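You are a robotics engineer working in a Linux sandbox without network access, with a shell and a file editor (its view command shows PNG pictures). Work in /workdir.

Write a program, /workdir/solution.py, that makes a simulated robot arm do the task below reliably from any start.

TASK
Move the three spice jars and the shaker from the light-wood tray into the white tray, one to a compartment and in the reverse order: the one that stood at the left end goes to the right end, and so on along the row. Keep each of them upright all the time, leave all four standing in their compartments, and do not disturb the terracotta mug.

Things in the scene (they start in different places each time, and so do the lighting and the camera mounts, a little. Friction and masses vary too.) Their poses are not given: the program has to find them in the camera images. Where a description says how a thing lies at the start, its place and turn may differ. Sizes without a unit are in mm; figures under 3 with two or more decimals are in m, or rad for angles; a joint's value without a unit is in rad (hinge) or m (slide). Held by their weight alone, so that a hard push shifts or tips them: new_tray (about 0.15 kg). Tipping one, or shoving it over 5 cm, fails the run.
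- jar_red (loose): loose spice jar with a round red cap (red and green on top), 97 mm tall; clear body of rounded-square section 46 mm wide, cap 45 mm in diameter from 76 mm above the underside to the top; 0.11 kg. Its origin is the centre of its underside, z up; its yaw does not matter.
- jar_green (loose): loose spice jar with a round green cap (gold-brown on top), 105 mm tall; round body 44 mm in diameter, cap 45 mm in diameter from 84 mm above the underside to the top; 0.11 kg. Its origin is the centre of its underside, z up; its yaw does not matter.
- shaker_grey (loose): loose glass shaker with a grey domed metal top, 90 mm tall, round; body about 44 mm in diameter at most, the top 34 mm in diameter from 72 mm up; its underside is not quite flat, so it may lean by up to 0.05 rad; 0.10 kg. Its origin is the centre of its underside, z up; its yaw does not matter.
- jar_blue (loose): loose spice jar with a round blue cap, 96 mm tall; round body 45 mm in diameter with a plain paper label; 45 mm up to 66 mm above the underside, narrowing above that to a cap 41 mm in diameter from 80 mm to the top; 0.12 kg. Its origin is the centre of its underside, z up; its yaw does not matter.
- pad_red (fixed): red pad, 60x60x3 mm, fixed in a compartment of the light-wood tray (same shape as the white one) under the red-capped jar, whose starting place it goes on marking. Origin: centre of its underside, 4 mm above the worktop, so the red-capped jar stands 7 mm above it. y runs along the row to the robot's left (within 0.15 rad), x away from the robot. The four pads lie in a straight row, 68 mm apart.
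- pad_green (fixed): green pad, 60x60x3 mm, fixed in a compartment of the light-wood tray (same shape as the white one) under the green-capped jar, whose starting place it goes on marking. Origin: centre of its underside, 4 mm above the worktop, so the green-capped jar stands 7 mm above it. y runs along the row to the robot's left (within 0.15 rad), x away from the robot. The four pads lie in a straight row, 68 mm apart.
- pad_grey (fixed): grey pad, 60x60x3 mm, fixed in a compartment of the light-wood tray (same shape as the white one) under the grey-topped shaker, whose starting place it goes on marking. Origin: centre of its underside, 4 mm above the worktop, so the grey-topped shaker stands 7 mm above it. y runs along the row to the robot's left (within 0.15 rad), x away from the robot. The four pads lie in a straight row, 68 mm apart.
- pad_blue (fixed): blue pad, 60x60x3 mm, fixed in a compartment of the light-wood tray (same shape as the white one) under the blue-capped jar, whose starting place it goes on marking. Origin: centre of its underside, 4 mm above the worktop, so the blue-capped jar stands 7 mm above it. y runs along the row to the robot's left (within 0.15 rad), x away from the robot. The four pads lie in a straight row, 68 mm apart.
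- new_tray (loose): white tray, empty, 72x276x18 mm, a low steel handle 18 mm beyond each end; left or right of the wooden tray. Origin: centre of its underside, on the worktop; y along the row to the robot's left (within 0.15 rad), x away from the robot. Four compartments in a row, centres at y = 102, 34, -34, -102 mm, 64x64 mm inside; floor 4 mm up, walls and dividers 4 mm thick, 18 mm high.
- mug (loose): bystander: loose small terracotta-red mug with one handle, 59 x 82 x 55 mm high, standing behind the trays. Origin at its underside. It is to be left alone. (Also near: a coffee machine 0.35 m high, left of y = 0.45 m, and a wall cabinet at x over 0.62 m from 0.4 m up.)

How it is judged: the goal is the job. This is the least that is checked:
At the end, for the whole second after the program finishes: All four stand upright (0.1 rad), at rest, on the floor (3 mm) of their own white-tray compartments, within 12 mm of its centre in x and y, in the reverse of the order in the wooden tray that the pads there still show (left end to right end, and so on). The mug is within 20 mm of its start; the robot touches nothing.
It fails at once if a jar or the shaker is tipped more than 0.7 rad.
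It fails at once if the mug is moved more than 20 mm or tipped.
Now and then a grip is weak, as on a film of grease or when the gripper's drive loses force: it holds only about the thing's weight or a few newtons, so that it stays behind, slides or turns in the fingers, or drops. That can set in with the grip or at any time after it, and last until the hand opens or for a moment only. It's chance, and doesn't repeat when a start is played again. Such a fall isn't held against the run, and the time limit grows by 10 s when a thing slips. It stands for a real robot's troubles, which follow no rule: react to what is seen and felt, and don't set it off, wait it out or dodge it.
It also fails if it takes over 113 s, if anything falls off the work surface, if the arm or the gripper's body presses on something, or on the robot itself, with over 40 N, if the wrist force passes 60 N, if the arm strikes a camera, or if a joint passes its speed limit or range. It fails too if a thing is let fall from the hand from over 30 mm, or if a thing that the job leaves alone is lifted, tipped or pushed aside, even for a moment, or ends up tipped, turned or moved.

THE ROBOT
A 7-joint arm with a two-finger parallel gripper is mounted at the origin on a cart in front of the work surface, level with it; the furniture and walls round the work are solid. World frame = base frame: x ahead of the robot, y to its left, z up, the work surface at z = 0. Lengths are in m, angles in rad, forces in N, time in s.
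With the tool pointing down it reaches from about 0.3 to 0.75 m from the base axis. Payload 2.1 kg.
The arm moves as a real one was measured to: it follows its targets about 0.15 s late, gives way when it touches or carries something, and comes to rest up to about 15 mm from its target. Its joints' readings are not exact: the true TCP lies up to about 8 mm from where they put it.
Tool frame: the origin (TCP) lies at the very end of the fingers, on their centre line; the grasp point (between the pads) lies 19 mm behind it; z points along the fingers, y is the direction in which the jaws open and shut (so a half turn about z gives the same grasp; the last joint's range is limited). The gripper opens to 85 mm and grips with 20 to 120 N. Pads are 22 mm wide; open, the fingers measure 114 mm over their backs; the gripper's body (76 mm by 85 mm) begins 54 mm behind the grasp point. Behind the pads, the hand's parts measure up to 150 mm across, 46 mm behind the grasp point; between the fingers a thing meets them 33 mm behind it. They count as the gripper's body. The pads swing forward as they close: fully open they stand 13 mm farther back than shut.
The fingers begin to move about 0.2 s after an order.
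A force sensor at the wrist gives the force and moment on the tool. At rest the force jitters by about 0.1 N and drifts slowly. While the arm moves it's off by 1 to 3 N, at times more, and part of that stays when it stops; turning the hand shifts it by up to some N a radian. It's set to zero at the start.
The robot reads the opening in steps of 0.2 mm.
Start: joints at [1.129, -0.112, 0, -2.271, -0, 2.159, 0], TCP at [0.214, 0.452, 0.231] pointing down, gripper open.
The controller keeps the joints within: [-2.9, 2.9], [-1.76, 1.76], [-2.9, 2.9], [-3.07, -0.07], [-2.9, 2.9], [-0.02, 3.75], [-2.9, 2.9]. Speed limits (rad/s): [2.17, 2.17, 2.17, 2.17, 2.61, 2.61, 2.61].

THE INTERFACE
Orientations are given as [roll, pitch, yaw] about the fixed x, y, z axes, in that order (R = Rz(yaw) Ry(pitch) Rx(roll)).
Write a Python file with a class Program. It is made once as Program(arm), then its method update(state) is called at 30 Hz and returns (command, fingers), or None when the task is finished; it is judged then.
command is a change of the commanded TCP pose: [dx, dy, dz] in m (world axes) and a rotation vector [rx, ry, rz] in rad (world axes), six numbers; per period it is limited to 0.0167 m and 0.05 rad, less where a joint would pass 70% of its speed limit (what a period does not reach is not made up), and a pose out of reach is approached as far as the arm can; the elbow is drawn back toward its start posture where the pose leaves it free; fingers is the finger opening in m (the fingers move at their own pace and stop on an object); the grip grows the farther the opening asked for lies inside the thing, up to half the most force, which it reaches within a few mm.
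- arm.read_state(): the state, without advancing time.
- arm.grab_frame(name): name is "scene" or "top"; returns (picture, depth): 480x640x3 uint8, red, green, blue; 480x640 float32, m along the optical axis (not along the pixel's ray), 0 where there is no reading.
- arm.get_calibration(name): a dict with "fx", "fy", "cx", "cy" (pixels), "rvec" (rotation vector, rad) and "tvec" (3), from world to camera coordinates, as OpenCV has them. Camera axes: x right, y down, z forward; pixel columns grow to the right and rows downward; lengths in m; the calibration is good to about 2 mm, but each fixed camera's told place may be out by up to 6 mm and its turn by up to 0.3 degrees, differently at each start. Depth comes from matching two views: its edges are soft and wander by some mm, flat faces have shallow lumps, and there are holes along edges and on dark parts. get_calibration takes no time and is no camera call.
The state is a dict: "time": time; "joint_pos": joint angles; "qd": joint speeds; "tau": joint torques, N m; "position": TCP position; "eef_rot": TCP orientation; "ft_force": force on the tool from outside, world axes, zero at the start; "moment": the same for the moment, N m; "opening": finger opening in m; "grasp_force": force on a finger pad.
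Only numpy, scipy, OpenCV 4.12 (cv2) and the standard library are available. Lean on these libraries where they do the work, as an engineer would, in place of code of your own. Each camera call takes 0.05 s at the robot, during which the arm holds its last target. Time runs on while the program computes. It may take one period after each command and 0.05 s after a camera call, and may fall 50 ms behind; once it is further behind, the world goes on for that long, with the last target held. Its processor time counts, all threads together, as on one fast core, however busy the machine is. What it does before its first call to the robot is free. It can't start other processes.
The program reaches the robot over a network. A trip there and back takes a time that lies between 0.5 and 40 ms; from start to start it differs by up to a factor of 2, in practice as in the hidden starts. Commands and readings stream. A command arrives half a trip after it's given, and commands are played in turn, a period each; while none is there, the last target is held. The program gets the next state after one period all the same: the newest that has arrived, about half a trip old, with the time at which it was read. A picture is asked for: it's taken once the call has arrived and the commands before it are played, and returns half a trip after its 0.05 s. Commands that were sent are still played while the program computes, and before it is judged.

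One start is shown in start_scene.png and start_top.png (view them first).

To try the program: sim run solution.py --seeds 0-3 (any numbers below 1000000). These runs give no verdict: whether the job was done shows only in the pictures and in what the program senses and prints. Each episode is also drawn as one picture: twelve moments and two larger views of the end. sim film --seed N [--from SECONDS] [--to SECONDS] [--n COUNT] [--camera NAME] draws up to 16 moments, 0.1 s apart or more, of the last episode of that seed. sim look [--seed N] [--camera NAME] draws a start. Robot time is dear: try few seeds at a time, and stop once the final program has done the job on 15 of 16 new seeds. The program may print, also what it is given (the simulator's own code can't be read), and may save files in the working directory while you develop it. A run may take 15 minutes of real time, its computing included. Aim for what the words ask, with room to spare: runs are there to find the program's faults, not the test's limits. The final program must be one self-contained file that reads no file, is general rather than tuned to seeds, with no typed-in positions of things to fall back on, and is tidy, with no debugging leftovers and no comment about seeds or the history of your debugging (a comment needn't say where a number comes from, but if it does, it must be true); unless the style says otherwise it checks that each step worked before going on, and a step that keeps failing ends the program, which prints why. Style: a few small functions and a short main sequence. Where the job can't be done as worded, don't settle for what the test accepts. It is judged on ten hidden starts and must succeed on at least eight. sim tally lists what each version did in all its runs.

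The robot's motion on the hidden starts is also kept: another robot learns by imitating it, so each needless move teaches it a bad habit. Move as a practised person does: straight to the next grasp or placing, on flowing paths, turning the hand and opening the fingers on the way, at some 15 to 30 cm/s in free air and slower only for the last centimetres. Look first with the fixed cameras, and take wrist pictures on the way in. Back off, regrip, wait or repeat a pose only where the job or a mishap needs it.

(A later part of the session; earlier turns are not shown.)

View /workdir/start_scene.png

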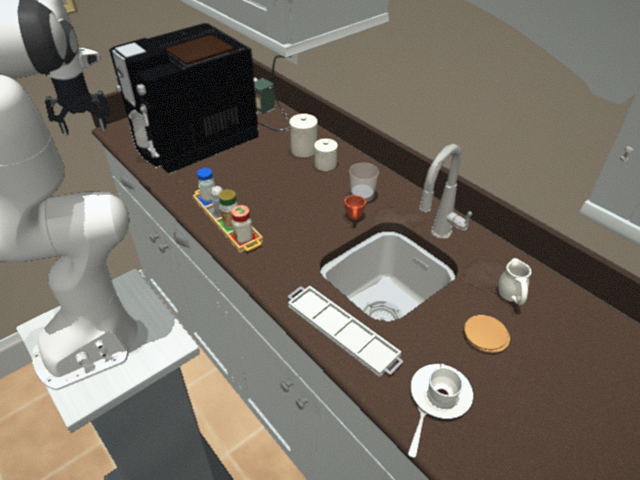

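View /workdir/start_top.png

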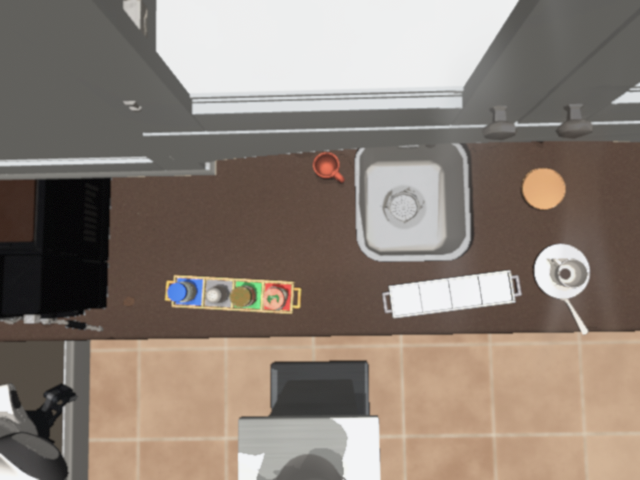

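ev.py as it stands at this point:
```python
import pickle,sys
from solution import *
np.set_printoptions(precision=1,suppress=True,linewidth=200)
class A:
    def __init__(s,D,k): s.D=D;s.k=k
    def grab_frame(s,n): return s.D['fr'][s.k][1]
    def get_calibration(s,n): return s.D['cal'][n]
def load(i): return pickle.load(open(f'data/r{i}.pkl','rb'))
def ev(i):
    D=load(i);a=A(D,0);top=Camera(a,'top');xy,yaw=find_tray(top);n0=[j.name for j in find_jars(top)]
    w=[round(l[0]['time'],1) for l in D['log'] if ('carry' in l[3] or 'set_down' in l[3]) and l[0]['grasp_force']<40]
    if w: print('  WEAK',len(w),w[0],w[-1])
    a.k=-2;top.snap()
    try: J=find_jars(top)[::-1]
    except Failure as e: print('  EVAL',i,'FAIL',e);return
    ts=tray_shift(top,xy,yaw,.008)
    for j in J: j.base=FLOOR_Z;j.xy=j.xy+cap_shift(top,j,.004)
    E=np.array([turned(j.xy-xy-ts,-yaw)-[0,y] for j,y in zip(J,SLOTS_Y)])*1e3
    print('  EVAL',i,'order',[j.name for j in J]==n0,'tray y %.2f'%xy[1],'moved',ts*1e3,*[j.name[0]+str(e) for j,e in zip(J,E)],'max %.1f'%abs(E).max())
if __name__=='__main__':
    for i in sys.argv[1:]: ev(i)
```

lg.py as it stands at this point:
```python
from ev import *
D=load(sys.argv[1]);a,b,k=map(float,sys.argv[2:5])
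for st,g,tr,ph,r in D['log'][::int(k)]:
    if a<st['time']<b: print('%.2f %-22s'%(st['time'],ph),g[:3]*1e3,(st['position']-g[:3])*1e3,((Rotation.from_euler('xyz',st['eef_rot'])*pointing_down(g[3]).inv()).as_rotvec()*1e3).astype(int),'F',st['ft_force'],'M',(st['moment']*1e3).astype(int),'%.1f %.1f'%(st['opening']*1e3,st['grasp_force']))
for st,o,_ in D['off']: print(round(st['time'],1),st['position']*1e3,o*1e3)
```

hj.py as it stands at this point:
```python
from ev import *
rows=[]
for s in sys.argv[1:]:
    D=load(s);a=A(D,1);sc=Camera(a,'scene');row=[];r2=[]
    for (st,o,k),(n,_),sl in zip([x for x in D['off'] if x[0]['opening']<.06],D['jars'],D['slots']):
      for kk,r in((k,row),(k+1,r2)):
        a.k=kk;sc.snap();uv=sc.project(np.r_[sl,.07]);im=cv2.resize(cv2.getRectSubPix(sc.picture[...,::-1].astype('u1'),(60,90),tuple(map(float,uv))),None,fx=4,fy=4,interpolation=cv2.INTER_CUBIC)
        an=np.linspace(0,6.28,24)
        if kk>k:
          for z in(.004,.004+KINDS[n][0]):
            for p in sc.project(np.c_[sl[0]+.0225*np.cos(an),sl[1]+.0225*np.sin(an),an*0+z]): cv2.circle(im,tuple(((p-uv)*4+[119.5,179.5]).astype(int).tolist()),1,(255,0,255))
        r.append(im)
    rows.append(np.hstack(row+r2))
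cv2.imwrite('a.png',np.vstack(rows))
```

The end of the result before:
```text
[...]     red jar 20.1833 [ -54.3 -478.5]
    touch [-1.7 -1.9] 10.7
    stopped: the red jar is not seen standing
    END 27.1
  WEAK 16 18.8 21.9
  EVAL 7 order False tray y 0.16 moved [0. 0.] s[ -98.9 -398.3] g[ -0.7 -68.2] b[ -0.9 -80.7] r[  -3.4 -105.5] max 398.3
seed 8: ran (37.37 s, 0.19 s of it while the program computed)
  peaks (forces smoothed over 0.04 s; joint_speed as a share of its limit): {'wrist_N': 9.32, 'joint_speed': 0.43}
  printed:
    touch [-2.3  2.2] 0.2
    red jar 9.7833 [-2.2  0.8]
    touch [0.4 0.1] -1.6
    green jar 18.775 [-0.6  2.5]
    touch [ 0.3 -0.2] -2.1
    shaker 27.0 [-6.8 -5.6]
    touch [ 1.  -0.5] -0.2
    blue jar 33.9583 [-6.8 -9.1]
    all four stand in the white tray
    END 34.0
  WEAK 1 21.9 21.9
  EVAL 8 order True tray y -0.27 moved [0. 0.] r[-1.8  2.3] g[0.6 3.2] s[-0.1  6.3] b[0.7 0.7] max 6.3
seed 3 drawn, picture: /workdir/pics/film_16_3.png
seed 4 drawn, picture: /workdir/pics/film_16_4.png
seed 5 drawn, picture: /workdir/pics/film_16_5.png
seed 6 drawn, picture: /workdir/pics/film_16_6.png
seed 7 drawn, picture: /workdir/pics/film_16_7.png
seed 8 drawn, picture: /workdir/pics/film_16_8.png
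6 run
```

```bash
cd /workdir; cat > gr.py <<'E'
from ev import *
for s in sys.argv[1:]:
    D=load(s);print('seed',s);last=None;o=''
    for st,g,tr,ph,r in D['log']:
        if r[1]<.05 and st['opening']<.048:
            c=(st['opening']*1e3,st['grasp_force'])
            if last is None or abs(c[0]-last[0])>.7 or abs(c[1]-last[1])>10: o+=' %.2f%s:%.1f/%.1f'%(st['time'],ph[0],*c);last=c
        elif o and r[1]>.05: print('  ',o);o='';last=None
    print('  ',*['%d%s'%(st['position'][1]*1e3,o*1e3) for st,o,_ in D['off']])
E
python3 gr.py 3 4 5 6 7 8; python3 lg.py 7 18.3 26.8 3; python3 hj.py 3 4 5 8; sim film --seed 7 --from 18.5 --to 27.5 --n 16
```

View /workdir/a.png

View /workdir/pics/film_16_7.png

```text
seed 3
    4.08g:47.7/0.1 4.11c:43.6/62.0
    10.93g:47.7/0.0 10.96g:42.6/0.9 10.99c:39.4/59.0
    19.05g:47.7/0.2 19.08c:43.4/61.5
    28.38g:47.7/0.0 28.41g:42.6/0.0 28.44g:37.4/0.8 28.48c:32.3/26.4 28.51c:31.3/59.3
   -147[-1.2  8.8  2.9] 57[-3.2  7.1  3. ] -226[0.7 7.6 2.5] 127[-1.8  7.2  1.9] -296[-0.2  6.9  3. ] 194[-2.7 11.8 -1.1] -359[1.1 8.5 2.1] 260[-3.   9.2  0.9]
seed 4
    3.18g:47.7/0.0 3.22g:42.6/1.2 3.25c:39.2/60.2
    13.47g:47.7/0.0 13.51g:42.6/0.0 13.54g:37.4/0.0 13.57c:32.3/25.3 13.61c:31.1/59.2 15.41c:31.9/31.8 15.44c:32.7/11.9 15.47c:31.7/38.9 15.51c:30.9/59.4
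    21.60g:47.7/0.4 21.63c:43.4/60.1 22.07c:43.6/48.3
    28.82g:47.7/0.0 28.85c:43.4/62.0 29.48c:44.1/43.4 29.52c:44.3/30.2
   271[-8.8  4.1  0.1] -369[-1.5  5.5 -1.5] 191[-7.9  3.6  1.1] -302[-3.3  3.9  0.5] 123[-8.2  3.6  4.1] -234[-3.9  2.9  1.5] 60[-6.5  4.8  2.5] -161[-5.9  4.8  1.5]
seed 5
    4.13g:47.7/0.0 4.17g:42.6/0.0 4.20g:37.4/0.0 4.23c:32.3/34.8 4.27c:31.5/58.6
    10.76g:47.7/0.0 10.79g:42.6/0.0 10.82g:37.4/0.0 10.86g:32.3/14.2 10.89c:30.0/57.8
    16.55g:47.7/0.0 16.58g:42.6/1.3 16.62c:39.4/59.4
    24.77g:47.7/0.5 24.81c:43.4/60.9 26.74c:44.3/25.0 26.77c:44.5/11.9 26.88c:43.4/45.7 26.91c:43.0/64.2
    33.73g:47.7/1.1 33.77c:43.8/64.5
   -122[-0.2  4.4  3.9] 127[-3.4  6.9  0.5] 116[-4.7  6.2  2.5] 130[-2.9  6.2  0.5] -185[0.7 4.8 3. ] 200[-0.9  3.9  0. ] -263[1.6 4.9 2.5] 270[-2.2  6.  -1. ] -321[3.4 5.  1.5] 337[-5.4  4.9 -0.5]
seed 6
    2.98g:47.7/0.0 3.02c:43.4/61.6 4.18c:44.3/31.5 4.22c:44.7/18.0
    11.93g:47.7/0.0 11.97c:43.4/60.5 12.23c:44.1/31.7 12.27c:44.5/15.7 12.70c:43.2/11.4 12.73c:38.2/0.0
    15.34g:47.7/0.6 15.38c:43.4/61.7
    22.89g:47.7/0.0 22.93g:42.6/0.0 22.96c:39.2/59.9
    29.68g:47.7/0.0 29.72g:42.6/0.0 29.75g:37.4/0.0 29.78c:32.3/25.4 29.82c:31.1/59.0
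   267[-0.4  4.5  1.4] -297[ 2.7  7.  -0. ] 174[-2.6  8.6  1.5] 177[-1.8 10.1  1.1] -231[1.9 5.5 1.5] 103[-1.9  8.2  2. ] -163[-0.5  6.3  2. ] 36[-0.7  5.3  4. ] -91[1.4 7.1 0.5]
seed 7
    4.01g:47.7/0.6 4.04c:43.6/59.9
    10.70g:47.7/0.0 10.73g:42.6/1.3 10.77c:39.4/59.3 11.17c:39.6/46.5
    18.45g:47.7/0.0 18.48c:43.4/61.4 18.75c:44.7/20.1 18.78c:44.9/6.5 19.22c:39.2/0.0
    21.86g:47.7/0.1 21.89c:42.6/29.5 21.93c:41.4/59.3
   -143[-3.5  1.7  2.5] 47[-2.3  1.8 -1. ] -209[-2.   0.1  4. ] 120[-2.4  1.7 -2. ] -270[-1.9  2.5  1. ] -291[-2.1  2.4  1.5] 190[-4.9 -1.9  0.5]
seed 8
    2.83g:47.7/1.4 2.87c:43.4/61.8
    13.09g:47.7/0.1 13.12c:43.4/59.6
    21.78g:47.7/0.0 21.82g:42.6/0.0 21.85g:37.4/0.0 21.88c:32.3/30.3 21.92c:31.3/59.1
    29.41g:47.7/0.0 29.44g:42.6/0.0 29.48c:39.2/59.9
   317[-0.1  3.3  1.4] -366[3.3 3.4 1.5] 232[-2.5  5.8  2.5] -297[1.5 6.3 0. ] 160[1.2 4.3 2. ] -230[1.5 5.4 1. ] 93[-1.5  5.7  3. ] -160[2.2 4.3 2. ]
18.38 grip/hold              [ 447.6 -279.    79.8] [ 2.4 -0.8  0.5] [1 2 0] F [-0.4  0.3  0.1] M [-34   2   1] 57.9 0.0
18.48 carry/go               [ 447.6 -279.    83.1] [ 2.8 -1.  -2.6] [1 0 0] F [-1.8  0.2  2.9] M [-13 467 139] 43.4 61.4
18.58 carry/go               [ 447.6 -279.    92.9] [  3.1  -1.  -12.1] [ 2 -1 -1] F [-0.6  0.1 -0.7] M [-18  22   5] 43.4 61.0
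18.68 carry/go               [ 447.6 -279.   102.7] [  2.9  -0.8 -22.2] [ 3 -1 -1] F [-1.   0.4  4.1] M [ 36 119  11] 43.4 61.5
18.78 carry/go               [ 447.6 -279.   112.6] [  2.3  -0.3 -32.6] [ 5 -1 -2] F [-0.1 -0.   0.6] M [-91 -81   8] 44.9 6.5
18.88 carry                  [ 447.2 -272.1  115.9] [  1.9  -6.6 -36.4] [ 5  1 -2] F [-0.2  0.6 -0.7] M [-39 -29   1] 45.1 2.3
18.98 carry                  [ 446.3 -259.4  116. ] [  2.7 -19.5 -32.7] [ 4  0 -3] F [-0.   0.2 -1.5] M [-50 -39  -1] 45.1 2.1
19.08 carry                  [ 445.2 -243.2  116.1] [  3.7 -35.5 -23.1] [ 4 -1 -8] F [ 0.  -0.2 -0.8] M [-77  31   5] 45.1 1.3
19.18 carry                  [ 443.7 -222.7  116.2] [  5.1 -53.8 -11.3] [  5  -2 -14] F [ 0.6 -0.9 -0.1] M [-125  -90   13] 44.3 0.4
19.28 let_go/hold            [ 445.8 -253.1  116. ] [  4.  -16.9  -2.5] [ 4 -6 -2] F [-0.3 -1.5  0.5] M [-165  -38    0] 29.6 0.0
19.38 let_go/hold            [ 445.8 -253.1  116. ] [ 4.5 -5.9  1.1] [ 2 -7  0] F [-0.2  0.5 -0.4] M [ 74 -20   0] 29.0 0.0
19.48 let_go/hold            [ 445.8 -253.1  116. ] [3.3 0.9 1.9] [ 2 -5  1] F [-0.5  1.3 -0.2] M [126   0   3] 32.5 0.0
19.58 let_go/hold            [ 445.8 -253.1  116. ] [1.8 1.1 1.8] [ 2 -4  1] F [-0.3  0.3  0.1] M [-13  22   0] 47.3 0.0
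19.68 let_go/go              [ 445.8 -253.1  137.8] [  1.   -0.1 -20. ] [ 2 -4  0] F [-0.5  0.4 -0.1] M [-41  11   0] 61.9 0.0
19.78 settle/hold            [ 445.8 -253.1  145. ] [  0.6  -0.7 -27.3] [ 1 -3 -1] F [-0.4  0.1 -0.2] M [-53   0   2] 75.9 0.0
19.88 settle/hold            [ 445.8 -253.1  145. ] [ -0.   -0.3 -27.8] [ 2 -1  0] F [-0.3  0.7 -0.5] M [-43  -8   0] 80.0 0.0
19.98 settle/hold            [ 445.8 -253.1  145. ] [ -0.9   0.8 -25.9] [3 1 1] F [-0.6  0.1 -1.1] M [-33   0  -3] 80.0 0.0
20.08 settle/hold            [ 445.8 -253.1  145. ] [ -1.2   1.5 -17.5] [2 0 2] F [-0.3  0.7 -0.1] M [-26  -9   0] 80.0 0.0
20.18 guarded                [ 443.1 -262.4  143.2] [ 1.4 11.2 -4.2] [ 1 -3  5] F [0.8 0.8 1. ] M [-22 -22   1] 80.0 0.0
20.34 guarded                [ 434.9 -290.2  137.8] [ 8.2 39.2 10.2] [ 1 -5 10] F [-0.7  0.2  0.6] M [-21  22   0] 80.0 0.0
20.44 guarded                [ 434.9 -290.2  129.6] [ 7.6 38.8 18.3] [ 0 -4 11] F [-0.5  0.4 -0. ] M [  7 -25   0] 80.0 0.0
20.54 guarded                [ 434.9 -290.2  121.4] [ 5.9 36.  26.1] [ 0 -2  7] F [-0.6  1.7  0.1] M [107 -19  -3] 80.0 0.0
20.64 guarded                [ 434.9 -290.2  113.2] [ 2.9 26.5 33.8] [-1 -4  1] F [0.2 1.2 0.4] M [116 -18   1] 80.0 0.0
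20.74 guarded                [ 434.9 -290.2  105. ] [-0.7 10.8 39. ] [-5 -6 -4] F [-0.3 -0.7  1.2] M [-101   32    0] 80.0 0.0
20.84 guarded                [ 434.9 -290.2   96.8] [-3.7 -0.2 38.7] [-7 -3 -6] F [-0.3 -0.9  1.4] M [-189   81    5] 80.0 0.0
20.94 guarded                [ 434.9 -290.2   88.6] [-3.3 -2.4 35.2] [-7  2 -4] F [-0.4 -0.8  0.1] M [-78  31   1] 80.0 0.0
21.09 guarded                [ 434.9 -290.4   80. ] [-0.2  0.  27.5] [-6  7  3] F [-0.3  0.6 -0.9] M [ 11 -25   1] 80.0 0.0
21.19 guarded                [ 434.9 -290.4   80. ] [ 1.1  0.5 20.2] [-6  9  4] F [-0.   0.3 -0. ] M [ -2 -31   7] 80.0 0.0
21.29 guarded                [ 434.9 -290.4   80. ] [ 1.7  0.1 15.5] [-5  8  3] F [-0.3  0.6 -0.1] M [ -6 -13   2] 80.0 0.0
21.39 guarded                [ 434.9 -290.4   80. ] [ 2.1 -0.4 10.8] [-4  6  1] F [-0.1  0.5  0.1] M [-14 -17   4] 80.0 0.0
21.49 grip/hold              [ 434.9 -290.4   80. ] [ 2.  -1.   5.9] [-2  5  0] F [-0.9  0.2  0.2] M [-23  -7  -2] 80.0 0.0
21.59 grip/hold              [ 434.9 -290.4   80. ] [ 1.9 -1.6  2.3] [-1  5  0] F [-0.4  0.1 -0.8] M [-29  -7   8] 80.0 0.0
21.69 grip/hold              [ 434.9 -290.4   80. ] [ 2.1 -1.9  1.1] [0 3 0] F [-0.4  0.4 -0.2] M [-24  -9   0] 72.1 0.0
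21.79 grip/hold              [ 434.9 -290.4   80. ] [ 2.4 -1.9  1.1] [0 2 0] F [0.1 0.2 0.2] M [-19 -69  -2] 57.9 0.2
21.89 carry/go               [ 434.9 -290.4   83.3] [ 2.8 -1.8 -2.1] [0 0 0] F [-1.1  1.8 15.2] M [534  53   9] 42.6 29.5
21.99 carry/go               [ 434.9 -290.4   93.1] [  3.3  -1.9 -11.4] [ 0 -1  0] F [-0.2  0.3  2.7] M [-63  38   2] 41.4 59.7
22.09 carry/go               [ 434.9 -290.4  102.9] [  3.3  -2.  -21.2] [ 0 -1  0] F [0.2 0.4 3.2] M [ 18 -24  -6] 41.4 59.6
22.19 carry/go               [ 434.9 -290.4  112.7] [  3.2  -1.9 -31.1] [ 0 -1  0] F [0.6 0.  4.3] M [ -76 -170   -2] 41.4 59.7
22.29 carry                  [ 434.6 -283.5  116. ] [  2.8  -8.3 -34.2] [ 1  0 -3] F [ 1.4 -0.7 -1. ] M [-177 -586  -23] 41.4 59.5
22.39 carry                  [ 434.2 -270.8  116.1] [  3.3 -20.3 -31.8] [ 1 -1 -7] F [ 1.1 -0.2 -1.8] M [-106 -447  -13] 41.4 59.6
22.49 carry                  [ 433.6 -254.6  116.2] [  3.6 -35.4 -24.2] [  3  -1 -12] F [ 0.1 -0.1 -1.8] M [-73 -60  -8] 41.4 59.5
22.59 carry                  [ 432.8 -234.   116.3] [  2.8 -53.4 -13.8] [  7   0 -18] F [-0.3 -1.2  0.1] M [-168    6    5] 41.4 59.5
22.69 carry                  [ 431.9 -207.9  116.5] [  3.6 -73.1  -5.7] [  9  -2 -23] F [ 0.3 -1.1 -0.3] M [-209    1   -2] 41.4 59.5
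22.79 carry                  [ 430.9 -179.9  116.6] [  5.4 -89.1  -1.8] [  9  -5 -28] F [ 0.  -0.5 -0.2] M [-183   38    3] 41.4 59.5
22.89 carry                  [ 429.9 -151.9  116.8] [  6.7 -99.2  -0.7] [  9  -1 -32] F [-0.4  0.4  0.2] M [-182   -2    5] 41.4 59.5
22.99 carry                  [ 428.9 -124.   117. ] [   6.9 -103.7   -1.3] [ 11   6 -35] F [-0.5 -1.4 -1. ] M [-150  -24    5] 41.4 59.5
23.09 carry                  [427.9 -96.  117.1] [   6.6 -104.7   -2. ] [ 11  13 -35] F [-0.8  0.6 -0.5] M [-103  -30    5] 41.4 59.5
23.19 carry                  [426.9 -68.  117.3] [   6.1 -104.4   -2. ] [  8  14 -36] F [ 0.2  1.3 -0.8] M [-54 -48   6] 41.4 59.5
23.29 carry                  [425.9 -40.  117.5] [   5.1 -104.6   -1.4] [  4  12 -37] F [-1.1 -0.3 -1.5] M [-48 -38   2] 41.4 59.5
23.39 carry                  [424.9 -12.  117.6] [   3.8 -105.8   -0.4] [ -2   9 -41] F [-0.5  0.1 -0.6] M [-39 -18   0] 41.4 59.5
23.49 carry                  [423.9  16.  117.8] [   2.6 -107.2    0.5] [ -7   4 -43] F [-0.2  0.9 -1.5] M [-42 -13   0] 41.4 59.5
23.59 carry                  [422.9  44.  118. ] [   1.8 -108.2    1.1] [ -9   0 -44] F [0.1 0.2 0.4] M [-27 -14   5] 41.4 59.5
23.69 carry                  [421.9  71.9 118.1] [   1.5 -109.2    1.5] [ -9  -2 -43] F [-0.7 -0.3 -0.8] M [-25  -1  -2] 41.4 59.5
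23.79 carry                  [420.9  99.9 118.3] [   1.5 -110.1    1.6] [ -8  -5 -42] F [-1.  -0.2 -1.5] M [-35  -1   1] 41.4 59.5
23.89 carry                  [421.9 127.8 118.5] [  -0.5 -110.7    1.5] [ -6  -6 -41] F [ 0.2  0.1 -0.5] M [-32  -5   5] 41.4 59.5
23.99 carry                  [432.  153.6 118.7] [ -12.7 -109.     0.9] [ -5  -6 -41] F [-0.1  0.5 -1.1] M [-22 -19   7] 41.4 59.5
24.09 carry                  [449.1 171.5 118.8] [ -33.6 -100.1    0.4] [ -6  -5 -39] F [ 0.2 -0.5 -1.1] M [-11   0   5] 41.4 59.5
24.19 carry                  [465.9 180.7 118.9] [-52.9 -82.9   1.4] [ -7  -9 -35] F [ 0.2 -0.3 -0.4] M [-34  66  -1] 41.4 59.5
24.29 carry                  [479.9 185.5 118.9] [-65.3 -61.2   3.2] [ -4 -16 -27] F [-1.   0.7  0.3] M [ 60 167   3] 41.4 59.5
24.39 carry                  [489.3 188.  118.9] [-65.2 -40.6   5.6] [ -1 -25 -17] F [-1.9  0.8 -0.2] M [117 191   5] 41.4 59.5
24.49 carry/go               [489.3 188.  117. ] [-49.  -23.8   8.8] [  2 -31  -9] F [-1.7  1.7 -0.3] M [121  87   7] 41.4 59.5
24.59 carry/go               [489.3 188.  114.2] [-30.9 -13.7  10. ] [  7 -25  -5] F [-0.6  1.4 -0.8] M [98 -6  0] 41.4 59.5
24.69 carry/go               [489.3 188.  111.4] [-14.7  -9.2   8.2] [ 10 -14  -4] F [-0.1 -0.1 -0.1] M [   6 -115   -1] 41.4 59.4
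24.79 carry/go               [489.3 188.  108.5] [-3.6 -7.   5.2] [11 -1 -4] F [ 0.6 -0.4 -0.9] M [ -78 -120   -4] 41.4 59.4
24.89 carry/go               [489.3 188.  105.7] [ 3.2 -3.8  3.6] [13  1 -3] F [ 0.2 -0.1 -1.7] M [ -64 -122   -2] 41.4 59.4
24.99 carry/go               [489.3 188.  102.9] [ 6.5 -0.1  5.5] [12  0 -2] F [ 0.1  0.1 -0.8] M [ -23 -102    2] 41.4 59.4
25.14 settle/hold            [490.2 189.3  99.4] [5.4 1.9 8.9] [ 7 -2  0] F [-0.9  0.4 -0.4] M [-14  13   6] 41.4 59.4
25.24 settle/hold            [490.2 189.3  99.4] [5.1 2.3 8.6] [ 5 -3  0] F [-0.5  0.5 -0.5] M [-2 10  0] 41.4 59.4
25.34 settle/hold            [490.2 189.3  99.4] [5.1 1.4 7.9] [ 2 -2  0] F [ 0.1  0.9 -0.1] M [-14 -43  -6] 41.4 59.4
25.44 settle/hold            [490.2 189.3  99.4] [4.2 0.2 5.7] [0 1 0] F [-0.1  0.3 -0.5] M [-31 -40   0] 41.4 59.4
25.54 set_down               [490.2 189.3  98.3] [ 2.5 -0.4  4.1] [-2  6  0] F [-0.8  0.  -0.3] M [-23 -30   4] 41.4 59.4
25.64 set_down               [490.2 189.3  94.8] [ 1.1 -0.6  5.6] [-4  9  0] F [-0.5  0.1 -1.1] M [-11 -43   4] 41.4 59.4
25.74 set_down               [490.2 189.3  91.3] [ 0.3 -0.7  8.3] [-6 10  1] F [-0.4  0.3 -0.6] M [ -3 -50  -2] 41.4 59.4
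25.84 set_down               [490.2 189.3  87.8] [-0.4 -1.  11.1] [-8 11  1] F [-0.5  0.4 -0.6] M [ 12 -71   0] 41.4 59.4
25.94 set_down               [490.2 189.3  84.3] [-1.4 -1.7 13.5] [-10  13   1] F [-0.7  0.6 -0.7] M [  0 -41  -2] 41.4 59.4
26.04 set_down               [490.2 189.3  80.8] [-2.  -2.1 15. ] [-10  11   1] F [-0.5  0.2 -0.6] M [ -4 -36  11] 41.4 59.4
26.14 set_down               [490.2 189.3  77.3] [-2.2 -2.1 15.1] [-9  8  1] F [-0.6  0.3 -1. ] M [ -2 -37   2] 41.4 59.4
26.24 let_go/hold            [490.2 189.3  89.2] [-0.7 -1.7  1. ] [-6  1  1] F [-1.2  0.3  4.5] M [131 219  26] 41.4 60.1
26.34 let_go/hold            [490.2 189.3  89.2] [ 0.5 -1.2  1.1] [-5 -3  1] F [-1.3  0.5  4.6] M [ 78 239  27] 41.4 60.0
26.44 let_go/hold            [490.2 189.3  89.2] [ 0.7 -0.9  1.1] [-6 -4  2] F [-0.9  0.4 -0. ] M [-15  74  18] 45.1 0.0
26.54 let_go/go              [490.2 189.3 107.8] [  0.7  -1.2 -17.7] [-7 -4  2] F [-0.4  0.3  0. ] M [ 14 -13   3] 59.5 0.0
26.64 let_go/go              [490.2 189.3 126.4] [  0.7  -1.5 -36.5] [-8 -4  2] F [-0.2  0.1  0.3] M [  3 -30  -1] 73.7 0.0
26.74 let_go/go              [490.2 189.3 145. ] [  0.3  -1.5 -55.4] [-8 -3  0] F [-0.4  0.4 -0. ] M [-13 -20   8] 80.0 0.0
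3.2 [ 457.2 -143.7  113.1] [-3.5  1.7  2.5]
6.2 [507.7  47.2 114.7] [-2.3  1.8 -1. ]
9.9 [ 456.7 -209.8  106.8] [-2.   0.1  4. ]
13.5 [501.8 120.5 104.3] [-2.4  1.7 -2. ]
17.7 [ 449.  -270.9  110. ] [-1.9  2.5  1. ]
21.1 [ 433.5 -291.3  113.3] [-2.1  2.4  1.5]
25.1 [495.9 190.3 108.5] [-4.9 -1.9  0.5]
picture: /workdir/pics/part_0_7.png
```

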